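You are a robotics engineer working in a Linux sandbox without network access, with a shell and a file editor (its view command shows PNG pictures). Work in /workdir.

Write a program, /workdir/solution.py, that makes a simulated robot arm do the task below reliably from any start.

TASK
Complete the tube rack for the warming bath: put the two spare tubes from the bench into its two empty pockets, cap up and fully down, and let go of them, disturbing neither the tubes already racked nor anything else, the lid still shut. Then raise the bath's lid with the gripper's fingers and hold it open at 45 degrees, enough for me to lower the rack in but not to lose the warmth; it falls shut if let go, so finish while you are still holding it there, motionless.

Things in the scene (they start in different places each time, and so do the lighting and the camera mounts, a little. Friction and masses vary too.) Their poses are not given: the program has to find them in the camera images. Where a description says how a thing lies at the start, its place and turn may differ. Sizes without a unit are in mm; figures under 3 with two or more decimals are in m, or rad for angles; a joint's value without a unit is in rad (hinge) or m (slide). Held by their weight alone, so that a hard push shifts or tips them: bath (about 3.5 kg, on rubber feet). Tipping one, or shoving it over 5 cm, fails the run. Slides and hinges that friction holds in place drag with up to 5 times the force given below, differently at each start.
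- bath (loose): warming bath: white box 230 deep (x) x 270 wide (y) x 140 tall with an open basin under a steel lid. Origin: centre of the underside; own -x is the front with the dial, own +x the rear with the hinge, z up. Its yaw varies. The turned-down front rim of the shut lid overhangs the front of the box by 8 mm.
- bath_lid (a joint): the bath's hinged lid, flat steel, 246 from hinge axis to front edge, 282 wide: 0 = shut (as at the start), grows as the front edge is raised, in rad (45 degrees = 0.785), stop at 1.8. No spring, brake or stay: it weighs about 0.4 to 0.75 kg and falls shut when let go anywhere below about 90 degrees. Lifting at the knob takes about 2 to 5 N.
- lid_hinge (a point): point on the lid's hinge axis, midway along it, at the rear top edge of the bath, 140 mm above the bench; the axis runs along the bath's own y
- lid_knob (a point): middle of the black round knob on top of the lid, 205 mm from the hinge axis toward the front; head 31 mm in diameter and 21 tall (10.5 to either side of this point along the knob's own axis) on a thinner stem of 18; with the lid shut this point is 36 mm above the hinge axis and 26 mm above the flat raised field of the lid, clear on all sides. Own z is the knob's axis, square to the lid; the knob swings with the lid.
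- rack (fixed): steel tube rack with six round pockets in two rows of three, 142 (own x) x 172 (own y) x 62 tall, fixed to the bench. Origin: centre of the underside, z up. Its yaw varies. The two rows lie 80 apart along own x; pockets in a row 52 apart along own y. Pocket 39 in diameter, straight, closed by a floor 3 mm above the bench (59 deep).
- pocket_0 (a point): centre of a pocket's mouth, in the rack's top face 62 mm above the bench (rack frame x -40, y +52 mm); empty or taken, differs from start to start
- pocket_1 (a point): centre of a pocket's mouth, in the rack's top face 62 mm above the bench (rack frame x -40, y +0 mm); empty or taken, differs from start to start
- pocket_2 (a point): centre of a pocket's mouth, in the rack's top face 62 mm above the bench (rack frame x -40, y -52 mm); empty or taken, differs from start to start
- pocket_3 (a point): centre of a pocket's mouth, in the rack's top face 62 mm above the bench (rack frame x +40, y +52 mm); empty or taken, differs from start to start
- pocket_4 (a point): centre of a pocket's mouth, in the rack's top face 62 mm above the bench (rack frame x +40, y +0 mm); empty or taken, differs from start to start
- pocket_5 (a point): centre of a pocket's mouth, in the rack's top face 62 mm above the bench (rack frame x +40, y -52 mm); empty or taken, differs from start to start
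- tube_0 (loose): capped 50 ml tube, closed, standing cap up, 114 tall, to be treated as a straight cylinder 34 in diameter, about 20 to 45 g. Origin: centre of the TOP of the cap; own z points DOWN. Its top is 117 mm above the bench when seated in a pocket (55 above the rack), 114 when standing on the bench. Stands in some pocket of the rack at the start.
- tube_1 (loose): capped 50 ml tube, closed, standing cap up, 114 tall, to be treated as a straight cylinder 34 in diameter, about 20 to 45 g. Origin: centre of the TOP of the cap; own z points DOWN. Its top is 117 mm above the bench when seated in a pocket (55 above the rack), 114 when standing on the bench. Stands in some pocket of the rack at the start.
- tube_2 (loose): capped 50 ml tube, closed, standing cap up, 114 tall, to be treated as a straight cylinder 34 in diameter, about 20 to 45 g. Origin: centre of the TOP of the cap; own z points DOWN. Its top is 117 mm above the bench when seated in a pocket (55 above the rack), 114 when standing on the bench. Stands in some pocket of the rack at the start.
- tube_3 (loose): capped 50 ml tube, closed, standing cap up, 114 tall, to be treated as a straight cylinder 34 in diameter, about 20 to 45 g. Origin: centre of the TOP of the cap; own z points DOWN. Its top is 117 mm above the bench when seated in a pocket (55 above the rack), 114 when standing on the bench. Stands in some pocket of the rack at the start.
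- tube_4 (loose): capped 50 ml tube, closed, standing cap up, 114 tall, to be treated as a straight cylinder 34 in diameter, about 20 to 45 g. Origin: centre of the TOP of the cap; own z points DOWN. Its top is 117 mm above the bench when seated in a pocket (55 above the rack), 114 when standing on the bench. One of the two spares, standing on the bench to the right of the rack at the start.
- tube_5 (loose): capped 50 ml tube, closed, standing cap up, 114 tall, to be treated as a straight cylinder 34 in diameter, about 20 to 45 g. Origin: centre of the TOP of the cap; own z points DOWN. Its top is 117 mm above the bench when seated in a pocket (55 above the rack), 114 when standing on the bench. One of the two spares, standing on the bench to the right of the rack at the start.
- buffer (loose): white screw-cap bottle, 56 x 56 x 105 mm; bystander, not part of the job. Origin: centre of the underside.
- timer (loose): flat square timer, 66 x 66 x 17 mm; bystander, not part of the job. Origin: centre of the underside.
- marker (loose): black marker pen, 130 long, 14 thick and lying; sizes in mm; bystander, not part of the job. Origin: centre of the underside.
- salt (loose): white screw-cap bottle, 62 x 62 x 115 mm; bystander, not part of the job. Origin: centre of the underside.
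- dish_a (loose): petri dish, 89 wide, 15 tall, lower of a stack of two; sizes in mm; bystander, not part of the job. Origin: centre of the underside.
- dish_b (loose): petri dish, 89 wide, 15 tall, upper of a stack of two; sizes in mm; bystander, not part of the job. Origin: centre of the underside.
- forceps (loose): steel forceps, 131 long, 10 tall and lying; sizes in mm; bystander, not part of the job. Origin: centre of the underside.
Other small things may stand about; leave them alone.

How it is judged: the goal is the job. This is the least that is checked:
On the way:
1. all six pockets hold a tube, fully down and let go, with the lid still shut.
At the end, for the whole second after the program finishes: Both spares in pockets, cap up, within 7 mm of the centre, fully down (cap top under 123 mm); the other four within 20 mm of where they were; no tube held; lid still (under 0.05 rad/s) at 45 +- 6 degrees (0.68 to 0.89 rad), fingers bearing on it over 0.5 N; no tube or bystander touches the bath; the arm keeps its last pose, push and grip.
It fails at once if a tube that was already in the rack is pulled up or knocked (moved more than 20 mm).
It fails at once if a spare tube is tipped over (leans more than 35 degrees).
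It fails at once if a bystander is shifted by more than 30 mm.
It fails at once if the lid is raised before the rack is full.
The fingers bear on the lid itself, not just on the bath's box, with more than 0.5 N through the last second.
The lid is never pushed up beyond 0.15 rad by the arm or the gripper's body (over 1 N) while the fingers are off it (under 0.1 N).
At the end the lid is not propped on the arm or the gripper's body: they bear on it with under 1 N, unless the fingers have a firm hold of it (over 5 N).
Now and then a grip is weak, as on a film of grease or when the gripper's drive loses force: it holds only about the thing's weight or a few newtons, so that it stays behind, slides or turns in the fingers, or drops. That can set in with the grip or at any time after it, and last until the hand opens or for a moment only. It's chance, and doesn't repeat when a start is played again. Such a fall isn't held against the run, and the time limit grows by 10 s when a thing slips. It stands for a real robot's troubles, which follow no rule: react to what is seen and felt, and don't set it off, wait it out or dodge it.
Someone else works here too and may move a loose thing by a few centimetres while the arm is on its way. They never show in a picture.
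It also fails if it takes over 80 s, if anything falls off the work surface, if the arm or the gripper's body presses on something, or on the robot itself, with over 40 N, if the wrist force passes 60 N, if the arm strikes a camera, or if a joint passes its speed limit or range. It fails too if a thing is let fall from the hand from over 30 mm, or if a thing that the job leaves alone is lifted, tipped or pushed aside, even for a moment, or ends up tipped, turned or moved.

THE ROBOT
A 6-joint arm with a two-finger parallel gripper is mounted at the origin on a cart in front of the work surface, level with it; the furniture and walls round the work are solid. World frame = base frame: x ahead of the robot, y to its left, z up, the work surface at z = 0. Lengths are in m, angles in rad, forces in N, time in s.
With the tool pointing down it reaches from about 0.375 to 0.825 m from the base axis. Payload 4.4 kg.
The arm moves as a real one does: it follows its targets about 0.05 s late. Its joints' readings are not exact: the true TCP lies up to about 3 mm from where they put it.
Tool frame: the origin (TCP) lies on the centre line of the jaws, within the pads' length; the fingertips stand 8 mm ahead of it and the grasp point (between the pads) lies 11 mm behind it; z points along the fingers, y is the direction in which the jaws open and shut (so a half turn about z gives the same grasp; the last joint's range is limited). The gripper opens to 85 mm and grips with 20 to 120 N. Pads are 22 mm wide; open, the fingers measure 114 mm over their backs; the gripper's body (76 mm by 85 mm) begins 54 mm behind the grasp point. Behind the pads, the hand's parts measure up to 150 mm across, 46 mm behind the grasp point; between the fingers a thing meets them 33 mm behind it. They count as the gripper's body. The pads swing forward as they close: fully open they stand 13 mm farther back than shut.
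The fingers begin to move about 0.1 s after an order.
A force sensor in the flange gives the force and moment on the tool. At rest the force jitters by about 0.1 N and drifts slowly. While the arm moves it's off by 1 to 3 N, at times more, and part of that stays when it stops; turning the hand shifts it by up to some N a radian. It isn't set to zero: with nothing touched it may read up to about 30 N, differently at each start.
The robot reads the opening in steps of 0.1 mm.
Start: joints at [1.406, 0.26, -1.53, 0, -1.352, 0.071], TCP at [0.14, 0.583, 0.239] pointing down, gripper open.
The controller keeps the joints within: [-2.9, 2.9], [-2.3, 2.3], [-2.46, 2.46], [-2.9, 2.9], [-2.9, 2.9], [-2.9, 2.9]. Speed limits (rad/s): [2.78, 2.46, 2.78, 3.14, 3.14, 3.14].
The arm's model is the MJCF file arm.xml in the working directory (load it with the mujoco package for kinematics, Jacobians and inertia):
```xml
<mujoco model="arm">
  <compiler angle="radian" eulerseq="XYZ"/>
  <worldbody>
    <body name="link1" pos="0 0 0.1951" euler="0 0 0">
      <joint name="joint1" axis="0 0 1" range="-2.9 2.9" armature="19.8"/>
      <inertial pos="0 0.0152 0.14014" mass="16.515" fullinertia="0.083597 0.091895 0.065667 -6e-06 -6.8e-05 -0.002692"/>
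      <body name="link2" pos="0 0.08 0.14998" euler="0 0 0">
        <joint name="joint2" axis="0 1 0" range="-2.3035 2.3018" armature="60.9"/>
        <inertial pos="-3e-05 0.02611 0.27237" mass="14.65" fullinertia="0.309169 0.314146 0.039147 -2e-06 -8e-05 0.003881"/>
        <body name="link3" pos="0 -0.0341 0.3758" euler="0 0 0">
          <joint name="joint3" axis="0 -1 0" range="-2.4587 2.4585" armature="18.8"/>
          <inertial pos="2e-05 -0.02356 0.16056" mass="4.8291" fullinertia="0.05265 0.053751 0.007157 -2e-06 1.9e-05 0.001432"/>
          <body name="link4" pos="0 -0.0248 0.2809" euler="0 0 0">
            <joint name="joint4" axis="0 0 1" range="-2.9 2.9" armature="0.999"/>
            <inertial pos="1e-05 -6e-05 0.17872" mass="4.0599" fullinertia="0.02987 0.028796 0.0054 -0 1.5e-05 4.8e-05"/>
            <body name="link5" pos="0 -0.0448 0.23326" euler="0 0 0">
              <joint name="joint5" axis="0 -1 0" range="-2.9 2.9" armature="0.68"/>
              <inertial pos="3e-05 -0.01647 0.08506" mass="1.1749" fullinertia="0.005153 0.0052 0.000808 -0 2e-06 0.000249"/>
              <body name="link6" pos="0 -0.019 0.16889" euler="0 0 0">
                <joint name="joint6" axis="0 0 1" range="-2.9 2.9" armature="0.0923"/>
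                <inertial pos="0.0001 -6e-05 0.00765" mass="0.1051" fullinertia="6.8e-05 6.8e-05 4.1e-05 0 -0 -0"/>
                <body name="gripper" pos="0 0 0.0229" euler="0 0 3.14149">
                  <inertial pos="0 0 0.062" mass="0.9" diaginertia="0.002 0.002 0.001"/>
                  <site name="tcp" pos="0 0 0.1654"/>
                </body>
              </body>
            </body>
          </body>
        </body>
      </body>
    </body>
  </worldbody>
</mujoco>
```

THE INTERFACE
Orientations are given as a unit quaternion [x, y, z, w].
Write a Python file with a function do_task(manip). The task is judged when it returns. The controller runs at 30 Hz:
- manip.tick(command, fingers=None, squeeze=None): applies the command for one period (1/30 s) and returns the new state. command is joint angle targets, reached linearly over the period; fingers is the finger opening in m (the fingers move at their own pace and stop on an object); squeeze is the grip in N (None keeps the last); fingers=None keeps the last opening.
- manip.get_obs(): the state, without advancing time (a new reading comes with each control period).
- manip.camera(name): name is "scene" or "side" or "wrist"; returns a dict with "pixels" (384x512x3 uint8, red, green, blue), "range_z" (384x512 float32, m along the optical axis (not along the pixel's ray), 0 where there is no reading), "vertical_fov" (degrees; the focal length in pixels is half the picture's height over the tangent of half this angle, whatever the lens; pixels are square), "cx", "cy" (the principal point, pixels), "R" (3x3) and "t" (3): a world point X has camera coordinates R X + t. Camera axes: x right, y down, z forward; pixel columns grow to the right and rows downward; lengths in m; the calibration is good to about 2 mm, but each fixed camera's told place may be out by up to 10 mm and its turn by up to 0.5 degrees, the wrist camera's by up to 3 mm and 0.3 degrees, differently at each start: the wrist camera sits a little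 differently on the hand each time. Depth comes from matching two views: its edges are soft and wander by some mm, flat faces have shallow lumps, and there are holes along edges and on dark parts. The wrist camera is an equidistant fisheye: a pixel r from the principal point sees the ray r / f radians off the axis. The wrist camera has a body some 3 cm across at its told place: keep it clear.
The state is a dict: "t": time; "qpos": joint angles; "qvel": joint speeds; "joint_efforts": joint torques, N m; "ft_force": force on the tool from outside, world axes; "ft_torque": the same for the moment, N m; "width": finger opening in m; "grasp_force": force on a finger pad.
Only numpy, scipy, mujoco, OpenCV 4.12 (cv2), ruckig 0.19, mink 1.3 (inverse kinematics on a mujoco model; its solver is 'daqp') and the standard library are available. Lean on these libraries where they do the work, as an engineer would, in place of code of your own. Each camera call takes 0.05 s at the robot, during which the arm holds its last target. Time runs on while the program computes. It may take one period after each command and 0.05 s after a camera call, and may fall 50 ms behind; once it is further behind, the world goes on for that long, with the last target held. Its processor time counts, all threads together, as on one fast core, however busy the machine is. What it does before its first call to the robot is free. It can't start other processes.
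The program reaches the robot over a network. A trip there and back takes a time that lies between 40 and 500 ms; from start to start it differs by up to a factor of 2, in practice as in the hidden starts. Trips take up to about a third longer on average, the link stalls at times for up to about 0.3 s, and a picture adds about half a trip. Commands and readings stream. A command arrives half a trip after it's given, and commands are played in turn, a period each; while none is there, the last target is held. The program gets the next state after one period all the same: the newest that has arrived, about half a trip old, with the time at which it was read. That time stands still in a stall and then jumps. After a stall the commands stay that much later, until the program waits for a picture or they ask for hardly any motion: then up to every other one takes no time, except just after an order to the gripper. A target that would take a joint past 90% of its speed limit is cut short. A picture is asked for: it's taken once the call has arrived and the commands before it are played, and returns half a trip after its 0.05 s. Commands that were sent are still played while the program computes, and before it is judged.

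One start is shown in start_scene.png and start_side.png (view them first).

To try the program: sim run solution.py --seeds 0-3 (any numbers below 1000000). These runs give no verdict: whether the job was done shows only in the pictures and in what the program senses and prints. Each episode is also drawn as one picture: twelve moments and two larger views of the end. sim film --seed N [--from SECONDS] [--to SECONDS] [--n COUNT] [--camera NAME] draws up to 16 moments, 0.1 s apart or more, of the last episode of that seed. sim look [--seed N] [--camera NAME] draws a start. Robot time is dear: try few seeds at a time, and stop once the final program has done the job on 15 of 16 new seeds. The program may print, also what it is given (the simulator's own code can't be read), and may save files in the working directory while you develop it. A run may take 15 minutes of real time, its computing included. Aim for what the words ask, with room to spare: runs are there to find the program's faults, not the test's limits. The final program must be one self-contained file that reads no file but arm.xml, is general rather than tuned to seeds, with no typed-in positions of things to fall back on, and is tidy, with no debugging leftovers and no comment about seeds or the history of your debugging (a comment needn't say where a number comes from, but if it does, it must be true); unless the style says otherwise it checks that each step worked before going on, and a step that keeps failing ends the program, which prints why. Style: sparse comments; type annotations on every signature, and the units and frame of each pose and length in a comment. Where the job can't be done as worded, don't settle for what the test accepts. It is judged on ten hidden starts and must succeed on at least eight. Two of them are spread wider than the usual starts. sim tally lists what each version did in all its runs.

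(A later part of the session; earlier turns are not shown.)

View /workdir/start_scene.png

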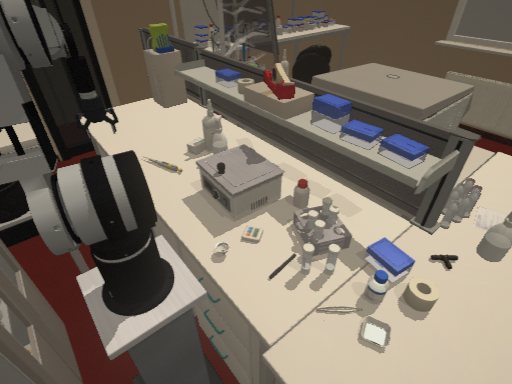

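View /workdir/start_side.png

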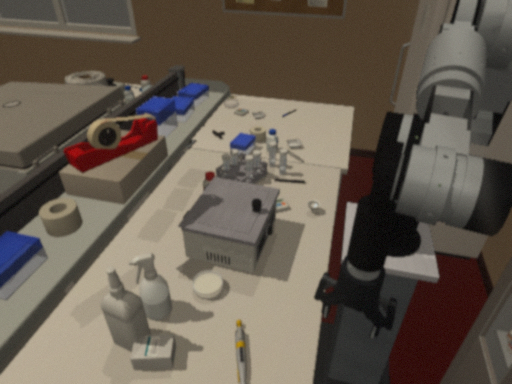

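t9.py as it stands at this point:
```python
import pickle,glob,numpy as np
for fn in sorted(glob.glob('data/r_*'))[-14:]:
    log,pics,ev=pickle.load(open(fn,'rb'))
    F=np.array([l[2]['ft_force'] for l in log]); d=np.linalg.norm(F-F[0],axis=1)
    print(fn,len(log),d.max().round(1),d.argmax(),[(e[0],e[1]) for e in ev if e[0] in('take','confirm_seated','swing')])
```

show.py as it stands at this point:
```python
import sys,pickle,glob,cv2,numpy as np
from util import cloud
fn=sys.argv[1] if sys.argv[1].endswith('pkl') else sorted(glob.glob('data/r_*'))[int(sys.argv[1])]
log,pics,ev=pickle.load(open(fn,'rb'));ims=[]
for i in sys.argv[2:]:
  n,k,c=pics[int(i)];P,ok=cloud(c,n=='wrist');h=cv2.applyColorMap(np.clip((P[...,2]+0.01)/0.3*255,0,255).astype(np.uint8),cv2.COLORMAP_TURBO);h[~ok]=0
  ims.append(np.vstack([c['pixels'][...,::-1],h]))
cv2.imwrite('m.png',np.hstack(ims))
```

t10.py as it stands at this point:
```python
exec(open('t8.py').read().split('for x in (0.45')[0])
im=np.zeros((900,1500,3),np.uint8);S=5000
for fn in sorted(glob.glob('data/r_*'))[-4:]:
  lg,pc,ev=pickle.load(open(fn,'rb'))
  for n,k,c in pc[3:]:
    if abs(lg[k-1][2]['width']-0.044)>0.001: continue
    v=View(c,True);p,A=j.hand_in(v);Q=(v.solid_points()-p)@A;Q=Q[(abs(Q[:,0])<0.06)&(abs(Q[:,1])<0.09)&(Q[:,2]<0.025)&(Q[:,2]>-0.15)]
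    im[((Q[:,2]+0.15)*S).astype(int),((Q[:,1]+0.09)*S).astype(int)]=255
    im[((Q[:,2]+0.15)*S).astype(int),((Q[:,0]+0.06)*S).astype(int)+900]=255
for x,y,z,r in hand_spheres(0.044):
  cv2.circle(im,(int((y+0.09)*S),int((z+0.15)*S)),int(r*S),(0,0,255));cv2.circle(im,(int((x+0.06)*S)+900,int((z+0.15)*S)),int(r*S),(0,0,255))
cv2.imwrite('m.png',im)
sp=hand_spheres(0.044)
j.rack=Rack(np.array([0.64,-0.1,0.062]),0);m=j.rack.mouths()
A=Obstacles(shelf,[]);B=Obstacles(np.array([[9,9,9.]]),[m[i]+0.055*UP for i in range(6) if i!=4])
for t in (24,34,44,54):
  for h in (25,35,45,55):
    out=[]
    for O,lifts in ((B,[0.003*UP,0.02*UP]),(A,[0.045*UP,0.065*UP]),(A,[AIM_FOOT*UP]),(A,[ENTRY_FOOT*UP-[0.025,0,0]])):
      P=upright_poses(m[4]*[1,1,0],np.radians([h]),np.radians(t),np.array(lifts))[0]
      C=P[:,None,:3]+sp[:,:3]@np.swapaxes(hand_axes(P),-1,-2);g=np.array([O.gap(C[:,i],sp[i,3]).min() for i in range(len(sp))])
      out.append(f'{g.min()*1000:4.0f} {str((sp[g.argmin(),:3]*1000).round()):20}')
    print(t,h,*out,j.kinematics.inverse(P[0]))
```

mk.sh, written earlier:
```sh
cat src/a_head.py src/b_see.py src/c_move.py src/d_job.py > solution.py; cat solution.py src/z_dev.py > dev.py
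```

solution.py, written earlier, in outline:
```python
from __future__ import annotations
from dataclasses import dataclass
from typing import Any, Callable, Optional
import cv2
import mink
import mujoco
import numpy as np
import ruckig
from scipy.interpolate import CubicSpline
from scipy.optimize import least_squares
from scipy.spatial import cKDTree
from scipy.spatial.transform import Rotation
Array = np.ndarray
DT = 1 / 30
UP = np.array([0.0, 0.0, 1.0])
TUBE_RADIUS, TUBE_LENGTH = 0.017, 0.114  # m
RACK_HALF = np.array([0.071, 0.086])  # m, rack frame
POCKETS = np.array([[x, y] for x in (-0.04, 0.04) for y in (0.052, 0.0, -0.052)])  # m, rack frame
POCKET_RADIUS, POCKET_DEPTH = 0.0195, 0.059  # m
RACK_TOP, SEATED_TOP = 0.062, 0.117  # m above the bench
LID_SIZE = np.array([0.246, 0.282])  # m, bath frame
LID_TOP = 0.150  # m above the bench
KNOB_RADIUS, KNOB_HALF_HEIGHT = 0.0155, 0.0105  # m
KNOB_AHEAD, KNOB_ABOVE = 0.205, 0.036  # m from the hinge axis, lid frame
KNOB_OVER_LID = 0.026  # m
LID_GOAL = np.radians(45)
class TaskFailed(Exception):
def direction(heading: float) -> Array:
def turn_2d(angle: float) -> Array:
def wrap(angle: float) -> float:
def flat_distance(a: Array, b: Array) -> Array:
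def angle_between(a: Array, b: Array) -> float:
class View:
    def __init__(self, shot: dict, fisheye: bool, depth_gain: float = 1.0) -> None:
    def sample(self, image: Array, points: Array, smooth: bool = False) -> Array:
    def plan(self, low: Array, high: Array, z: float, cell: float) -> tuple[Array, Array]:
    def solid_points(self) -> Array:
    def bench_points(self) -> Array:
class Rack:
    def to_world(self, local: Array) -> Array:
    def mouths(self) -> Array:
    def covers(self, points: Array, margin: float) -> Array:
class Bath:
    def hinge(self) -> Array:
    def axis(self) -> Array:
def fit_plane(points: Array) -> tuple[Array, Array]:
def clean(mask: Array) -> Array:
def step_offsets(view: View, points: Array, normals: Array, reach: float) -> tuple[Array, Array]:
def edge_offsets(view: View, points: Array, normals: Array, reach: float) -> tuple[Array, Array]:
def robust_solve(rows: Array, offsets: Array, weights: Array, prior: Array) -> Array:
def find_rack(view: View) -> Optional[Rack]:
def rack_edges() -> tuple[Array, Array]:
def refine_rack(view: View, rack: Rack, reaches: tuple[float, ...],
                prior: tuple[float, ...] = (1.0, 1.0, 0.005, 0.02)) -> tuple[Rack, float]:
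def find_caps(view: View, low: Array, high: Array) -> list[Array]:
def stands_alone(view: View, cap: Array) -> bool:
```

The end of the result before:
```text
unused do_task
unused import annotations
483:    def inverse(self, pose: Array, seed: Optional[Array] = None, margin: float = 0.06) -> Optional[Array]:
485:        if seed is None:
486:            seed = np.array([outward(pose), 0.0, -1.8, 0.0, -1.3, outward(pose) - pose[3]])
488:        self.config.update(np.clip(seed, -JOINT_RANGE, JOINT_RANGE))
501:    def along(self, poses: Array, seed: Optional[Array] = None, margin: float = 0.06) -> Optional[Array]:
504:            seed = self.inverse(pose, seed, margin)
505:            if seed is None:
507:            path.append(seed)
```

```bash
cd /workdir && sed -i 's/\bseed\b/guess/g' src/c_move.py && sh mk.sh && cat > src/y_slip.py <<'E'

def _slip_once():
    orig=Job.recheck
    def rc(self,view,held):
        Job.recheck=orig
        return orig(self,view,held)[0],True
    Job.recheck=rc
_slip_once()
E
cat solution.py src/z_dev.py src/y_slip.py > force.py; sim run force.py --seeds 17 | grep -v 'see_knob\|swing\|plan_lid\|see_rack'; python t9.py | tail -1
```

```text
seed 17: ran (59.08 s, 0.21 s of it while the program computed)
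  peaks (forces smoothed over 0.04 s; joint_speed as a share of its limit): {'wrist_N': 10.07, 'joint_speed': 0.46}
  printed:
    4.6 [123,4] survey rack [ 582.5 -153.7   63.1] 23.0 racked [0, 1, 2, 3] spares [[588.5, -345.7, 115.4], [506.0, -332.2, 115.1]] gain 1.0057
    4.6 [123,4] plan_transfer mouth [ 639.6 -186.    63.1] [-45. -41.  12.] [15.  0.] [ -0.   0. 150.] [-0. -0. -0.]
    9.4 [248,7] take [  3.5  -0.1 -15.3] err 0.3 slip 1.3
    the grip on the tube gave way: gripping again
    18.2 [486,13] take [  3.2  -0.1 -14.9] err 0.4 slip 1.3
    18.6 [493,14] recheck [  3.   -0.1 -14.9] False F 3
    the grip on the tube gave way: gripping again
    20.0 [526,16] take [  3.   -0.  -14.9] err 0.3 slip 1.3
    31.3 [846,21] confirm_seated [-0.7 -0.3 55.9]
    31.3 [846,21] plan_transfer mouth [ 618.5 -140.8   63.3] [-38. -38.   0.] [15.  0.] [ -0.   0. 150.] [-0. -0. -0.]
    34.9 [942,24] take [  0.2  -0.2 -15.5] err 0.3 slip 1.3
    37.7 [1016,26] recheck [  0.5  -0.1 -15.5] False F 4
    39.3 [1061,27] recheck [  0.4  -0.1 -15.5] False F 4
    42.1 [1139,28] recheck [  0.1  -0.1 -15.4] False F 4
    46.3 [1262,29] confirm_seated [ 0.   0.6 55.8]
    48.6 [1327,30] survey_bath [374.2 219.3 178. ] -22.2
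    57.1 [1569,33] lid_angle 44.938508501357646
    57.6 [1580,34] lid_angle 44.901782923922894
    holding the lid at 44.9 degrees
    end 57.6167 data/r_1799221866425.pkl
seed 17 drawn, picture: /workdir/pics/film_28_17.png
1 run
data/r_1799221866425.pkl 1580 12.6 1485 [('take', 248), ('take', 486), ('take', 526), ('confirm_seated', 846), ('take', 942), ('confirm_seated', 1262), ('swing', 1567)]
```

```bash
cd /workdir && sim run solution.py --seeds 100-103
```

```text
seed 100: ran (50.68 s, 0.12 s of it while the program computed)
  peaks (forces smoothed over 0.04 s; joint_speed as a share of its limit): {'wrist_N': 16.59, 'joint_speed': 0.46}
  printed:
    holding the lid at 44.3 degrees
seed 101: ran (48.32 s, 0.13 s of it while the program computed)
  peaks (forces smoothed over 0.04 s; joint_speed as a share of its limit): {'wrist_N': 10.97, 'joint_speed': 0.53}
  printed:
    holding the lid at 44.6 degrees
seed 102: ran (54.47 s, 0.22 s of it while the program computed)
  peaks (forces smoothed over 0.04 s; joint_speed as a share of its limit): {'wrist_N': 15.12, 'joint_speed': 0.62}; upsets: ['tube_4 was moved 26 mm at 5.9 s']
  printed:
    trying again: the tube is no longer where it was
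    holding the lid at 45.3 degrees
seed 103: ran (54.78 s, 0.2 s of it while the program computed)
  peaks (forces smoothed over 0.04 s; joint_speed as a share of its limit): {'wrist_N': 15.93, 'joint_speed': 0.48}; upsets: ['tube_4 was moved 18 mm at 6.0 s']
  printed:
    trying again: the tube is no longer where it was
    holding the lid at 44.8 degrees
seed 100 drawn, picture: /workdir/pics/film_32_100.png
seed 101 drawn, picture: /workdir/pics/film_32_101.png
seed 102 drawn, picture: /workdir/pics/film_32_102.png
seed 103 drawn, picture: /workdir/pics/film_32_103.png
4 run
```

View /workdir/pics/film_32_100.png

View /workdir/pics/film_32_102.png

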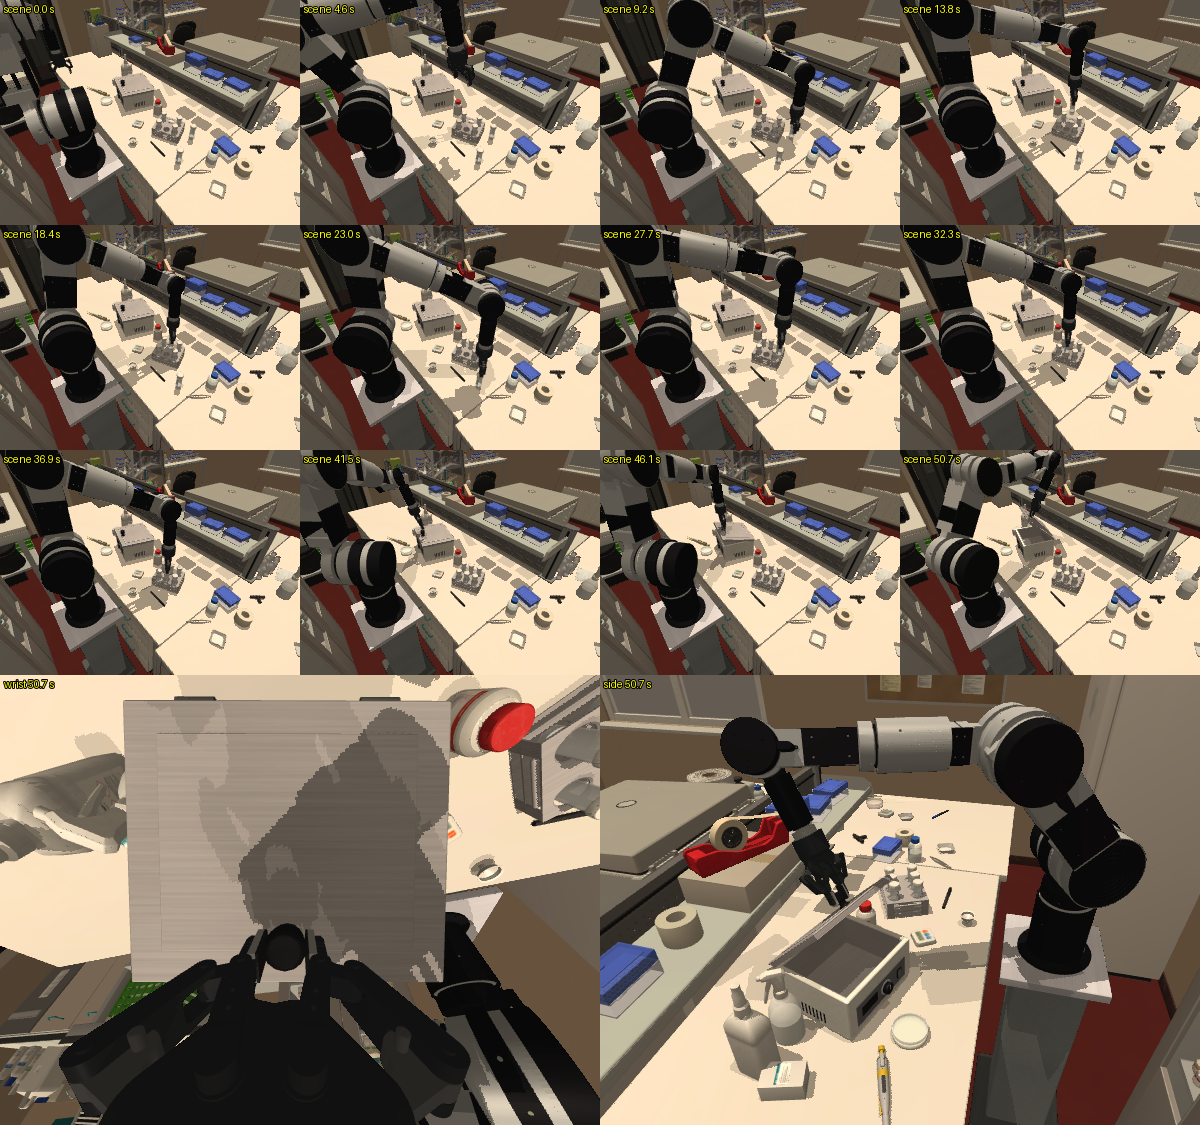

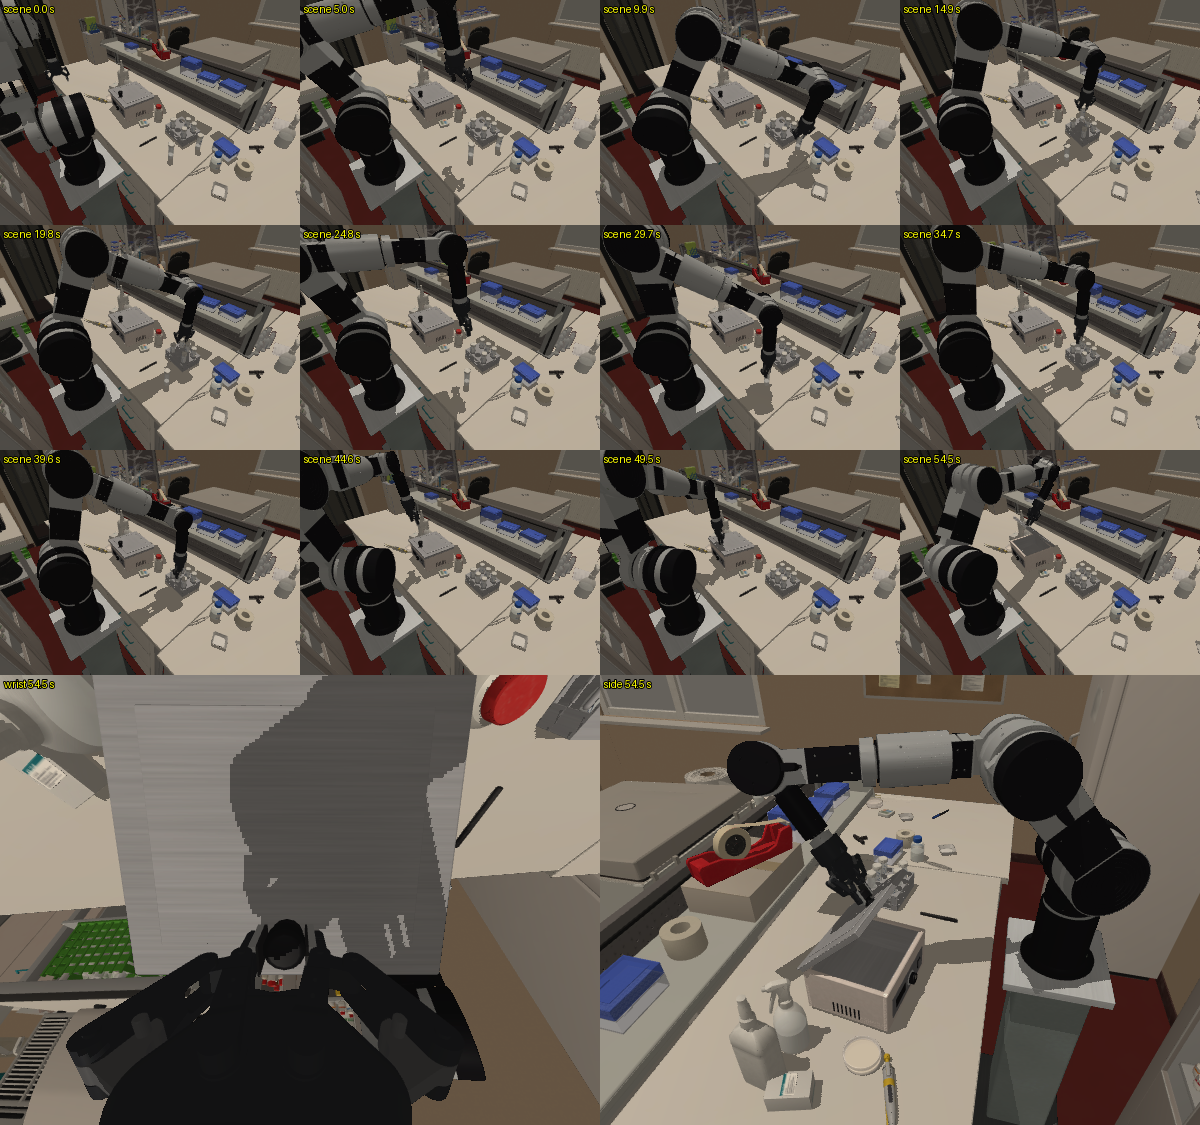

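```bash
cd /workdir && sim run solution.py --seeds 104-109 | grep -v drawn
```

```text
seed 104: ran (52.18 s, 0.17 s of it while the program computed)
  peaks (forces smoothed over 0.04 s; joint_speed as a share of its limit): {'wrist_N': 11.91, 'joint_speed': 0.63}
  printed:
    holding the lid at 44.2 degrees
seed 105: ran (54.72 s, 0.12 s of it while the program computed)
  peaks (forces smoothed over 0.04 s; joint_speed as a share of its limit): {'wrist_N': 15.35, 'joint_speed': 0.62}; upsets: ['tube_4 was moved 29 mm at 6.3 s']
  printed:
    trying again: the tube is no longer where it was
    holding the lid at 44.8 degrees
seed 106: ran (48.63 s, 0.13 s of it while the program computed)
  peaks (forces smoothed over 0.04 s; joint_speed as a share of its limit): {'wrist_N': 9.68, 'joint_speed': 0.62}
  printed:
    holding the lid at 44.8 degrees
seed 107: ran (54.81 s, 0.28 s of it while the program computed)
  peaks (forces smoothed over 0.04 s; joint_speed as a share of its limit): {'wrist_N': 12.94, 'joint_speed': 0.46}
  printed:
    trying again: something now stands in the fingers' way
    holding the lid at 44.7 degrees
seed 108: ran (60.42 s, 0.15 s of it while the program computed)
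  peaks (forces smoothed over 0.04 s; joint_speed as a share of its limit): {'wrist_N': 18.69, 'joint_speed': 0.46}; upsets: ['tube_4 was moved 27 mm at 5.9 s']
  printed:
    trying again: the tube is no longer where it was
    the grip on the tube gave way: gripping again
    holding the lid at 44.6 degrees
seed 109: ran (48.79 s, 0.15 s of it while the program computed)
  peaks (forces smoothed over 0.04 s; joint_speed as a share of its limit): {'wrist_N': 10.27, 'joint_speed': 0.46}
  printed:
    holding the lid at 44.8 degrees
6 run
```

```bash
cd /workdir && ls pics | grep '_107'; sim run dev.py --seeds 107 | grep -v 'see_knob\|swing\|plan_lid\|see_rack'
```

```text
film_38_107.png
seed 107: ran (54.81 s, 0.28 s of it while the program computed)
  peaks (forces smoothed over 0.04 s; joint_speed as a share of its limit): {'wrist_N': 12.94, 'joint_speed': 0.46}
  printed:
    4.7 [124,4] survey rack [571.1 -38.5  63.3] 35.9 racked [2, 3, 4, 5] spares [[677.6, -215.9, 115.1], [471.1, -296.0, 114.4]] gain 0.9959
    4.7 [124,4] plan_transfer mouth [538.7 -61.9  63.3] [-63. -42.  24.] [15.  0.] [-60.   0. 150.] [-0. -0. -0.]
    trying again: something now stands in the fingers' way
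    10.6 [288,6] survey rack [571.1 -38.5  63.3] 35.9 racked [2, 3, 4, 5] spares [[678.7, -215.7, 115.0], [470.4, -297.6, 114.1]] gain 0.9959
    10.6 [288,6] plan_transfer mouth [538.7 -61.9  63.3] [-63. -32.  24.] [15.  0.] [-60.   0. 150.] [-0. -0. -0.]
    15.6 [423,9] take [  6.9   0.1 -14.1] err 0.2 slip 2.7
    27.1 [748,14] confirm_seated [-0.4  0.  55.4]
    27.1 [748,14] plan_transfer mouth [507.9 -23.8  61.7] [-27. -28.   0.] [15.  0.] [ -0.   0. 150.] [-0. -0. -0.]
    30.9 [849,17] take [  0.9   0.1 -15.8] err 0.6 slip 2.7
    42.3 [1170,22] confirm_seated [-0.7 -0.7 55.4]
    44.4 [1228,23] survey_bath [436.5 296.6 176.5] -11.4
    52.8 [1469,26] lid_angle 44.70641228358521
    53.3 [1480,27] lid_angle 44.71416684574545
    holding the lid at 44.7 degrees
    end 53.3417 data/r_1799222258540.pkl
seed 107 drawn, picture: /workdir/pics/film_39_107.png
1 run
```

```bash
cd /workdir && python show.py -1 5 7 && cat > t10.py <<'E'
import pickle,glob
from solution import *
np.set_printoptions(linewidth=200,suppress=True,precision=4)
log,pics,ev=pickle.load(open(sorted(glob.glob('data/r_*'))[-1],'rb'))
for k in (5,7):
    shot=pics[k][2]; view=View({**shot},True,0.9959)
    cap=fit_cap(view,np.array([0.678,-0.216,0.115]),UP,0.01)[0]
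    grasp=hand_pose(cap-0.015*UP,np.radians(-63),np.radians(24))
    others = thin(over_bench(view.solid_points()), 0.004)
    others = others[(others[:, 2] < cap[2] + 0.008) & (flat_distance(others, cap) > 0.03)]
    O=Obstacles(others,[]); print(k,cap,O.clearance(grasp,PICK_OPENING))
    S=hand_spheres(PICK_OPENING); C=grasp[:3]+S[:,:3]@hand_axes(grasp).T
    d,i=O.tree.query(C); g=d-S[:,3]
    for j in np.argsort(g)[:4]: print(S[j],g[j],others[i[j]],others[i[j]]-cap, len(O.tree.query_ball_point(others[i[j]],0.012)))
E
python t10.py
```

View /workdir/m.png

```text
5 [ 0.677  -0.2217  0.1135] -0.004767792510826093
[ 0.004   0.042  -0.0088  0.008 ] -0.004767792510826093 [ 0.6417 -0.2423  0.1062] [-0.0353 -0.0206 -0.0073] 1
[0.004  0.042  0.0032 0.008 ] 0.0014172820543138405 [ 0.6417 -0.2423  0.1062] [-0.0353 -0.0206 -0.0073] 1
[-0.004   0.042  -0.0088  0.008 ] 0.0016842557061734036 [ 0.6417 -0.2423  0.1062] [-0.0353 -0.0206 -0.0073] 1
[-0.004   0.042   0.0032  0.008 ] 0.005115747962658523 [ 0.6417 -0.2423  0.1062] [-0.0353 -0.0206 -0.0073] 1
7 [ 0.6767 -0.2216  0.1136] 0.03
[ 0.      0.06   -0.0518  0.015 ] 0.13472377760650378 [ 0.4844 -0.2957  0.1083] [-0.1923 -0.0741 -0.0052] 32
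[-0.0065  0.062  -0.0448  0.008 ] 0.1377803268253725 [ 0.4844 -0.2957  0.1083] [-0.1923 -0.0741 -0.0052] 32
[0.004  0.042  0.0032 0.008 ] 0.13886355678227014 [ 0.6438 -0.3853  0.0535] [-0.0329 -0.1636 -0.0601] 37
[ 0.0065  0.062  -0.0448  0.008 ] 0.13915565671310942 [ 0.4844 -0.2957  0.1083] [-0.1923 -0.0741 -0.0052] 32
```

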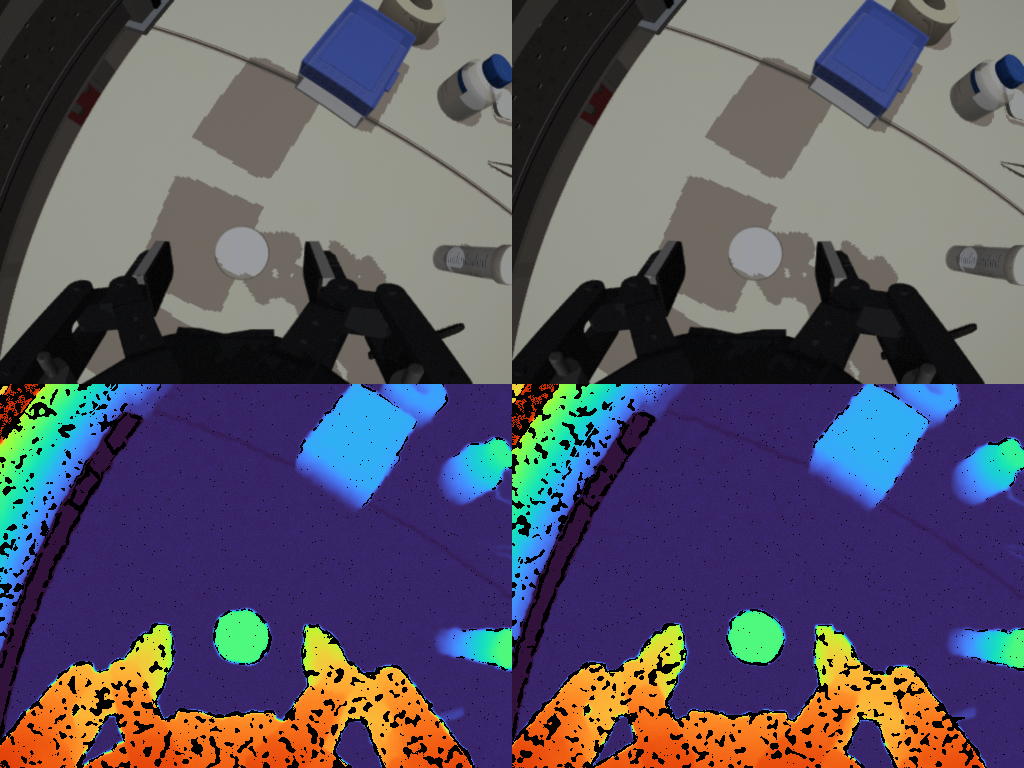

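```bash
cd /workdir && sim run solution.py --seeds 110-115; sim tally | tail -5
```

```text
seed 110: ran (48.64 s, 0.21 s of it while the program computed)
  peaks (forces smoothed over 0.04 s; joint_speed as a share of its limit): {'wrist_N': 15.35, 'joint_speed': 0.46}
  printed:
    holding the lid at 44.7 degrees
seed 111: ran (50.53 s, 0.13 s of it while the program computed)
  peaks (forces smoothed over 0.04 s; joint_speed as a share of its limit): {'wrist_N': 15.89, 'joint_speed': 0.58}
  printed:
    holding the lid at 44.6 degrees
seed 112: ran (48.72 s, 0.21 s of it while the program computed)
  peaks (forces smoothed over 0.04 s; joint_speed as a share of its limit): {'wrist_N': 13.9, 'joint_speed': 0.5}
  printed:
    holding the lid at 45.0 degrees
seed 113: ran (51.42 s, 0.39 s of it while the program computed)
  peaks (forces smoothed over 0.04 s; joint_speed as a share of its limit): {'wrist_N': 9.31, 'joint_speed': 0.63}
  printed:
    holding the lid at 45.2 degrees
seed 114: ran (48.95 s, 0.12 s of it while the program computed)
  peaks (forces smoothed over 0.04 s; joint_speed as a share of its limit): {'wrist_N': 17.72, 'joint_speed': 0.46}
  printed:
    holding the lid at 44.8 degrees
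seed 115: ran (48.89 s, 0.12 s of it while the program computed)
  peaks (forces smoothed over 0.04 s; joint_speed as a share of its limit): {'wrist_N': 16.21, 'joint_speed': 0.59}
  printed:
    holding the lid at 45.3 degrees
seed 110 drawn, picture: /workdir/pics/film_45_110.png
seed 111 drawn, picture: /workdir/pics/film_45_111.png
seed 112 drawn, picture: /workdir/pics/film_45_112.png
seed 113 drawn, picture: /workdir/pics/film_45_113.png
seed 114 drawn, picture: /workdir/pics/film_45_114.png
seed 115 drawn, picture: /workdir/pics/film_45_115.png
6 run
version 13, dev.py: 6 runs, on seeds 8-13; peak wrist force 48 N, highest fall 0 mm, largest shift of a thing to be left alone 1 mm
version 14, dev.py: 4 runs, on seeds 12,14-16; peak wrist force 55 N, highest fall 0 mm, largest shift of a thing to be left alone 1 mm
version 15, force.py: 1 runs, on seeds 17; peak wrist force 10 N, highest fall 0 mm, largest shift of a thing to be left alone 0 mm
version 16, solution.py as it stands: 16 runs, on seeds 100-115; peak wrist force 19 N, highest fall 0 mm, largest shift of a thing to be left alone 1 mm
version 17, dev.py: 1 runs, on seeds 107; peak wrist force 13 N, highest fall 0 mm, largest shift of a thing to be left alone 0 mm
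```

```bash
cd /workdir && python - <<'E'
import cv2,glob,numpy as np
T=[]
for s in range(100,116):
    f=sorted(glob.glob(f'pics/film_*_{s}.png'))[0]; im=cv2.imread(f)
    side=im[675+20:1125-40,600+80:1200-160]; rack=cv2.resize(im[450+70:450+175,900+115:900+235],(180,158),interpolation=cv2.INTER_CUBIC)
    t=side.copy(); t[-158:,:180]=rack; cv2.putText(t,str(s),(5,22),0,0.8,(0,255,255),2); T.append(t)
cv2.imwrite('m.png',np.vstack([np.hstack(T[i:i+4]) for i in range(0,16,4)]))
E
```

View /workdir/m.png

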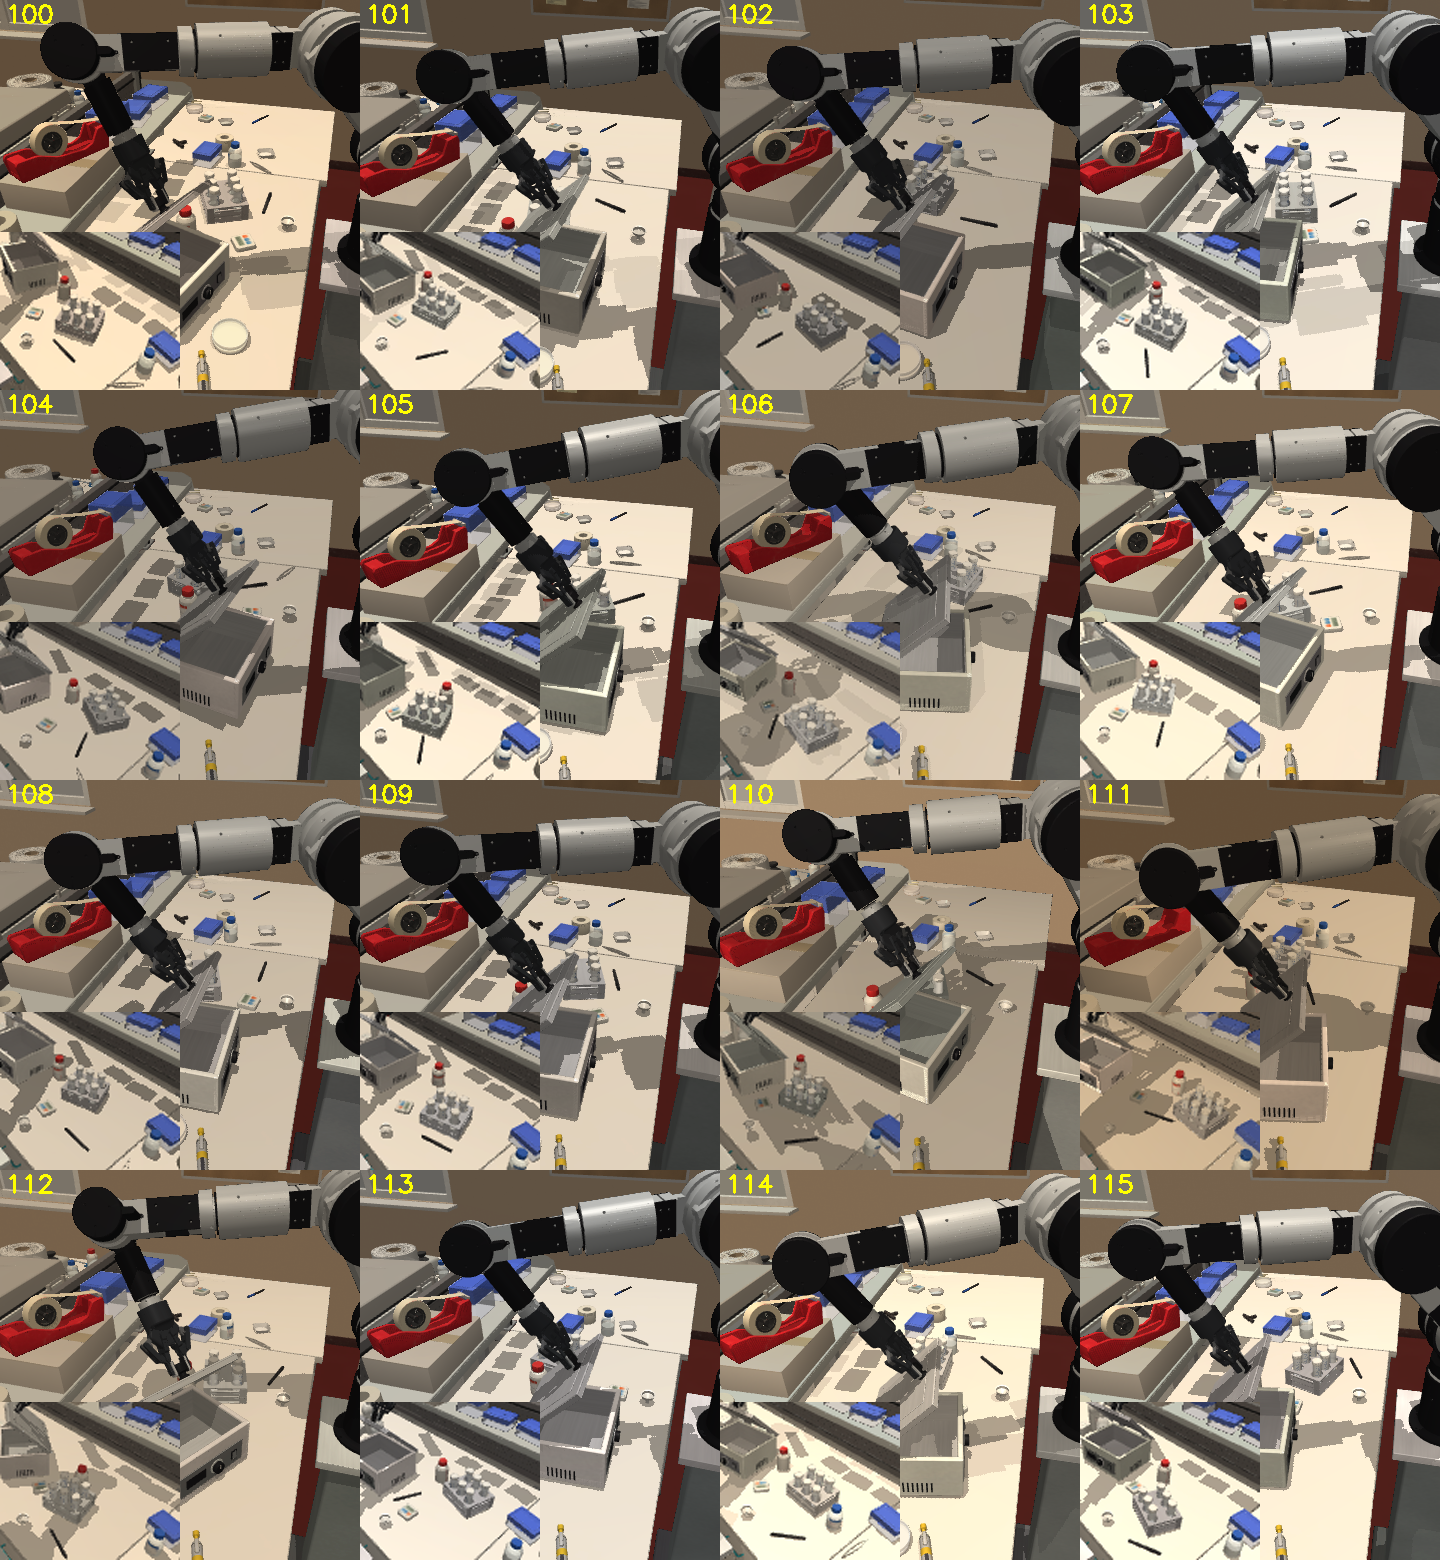

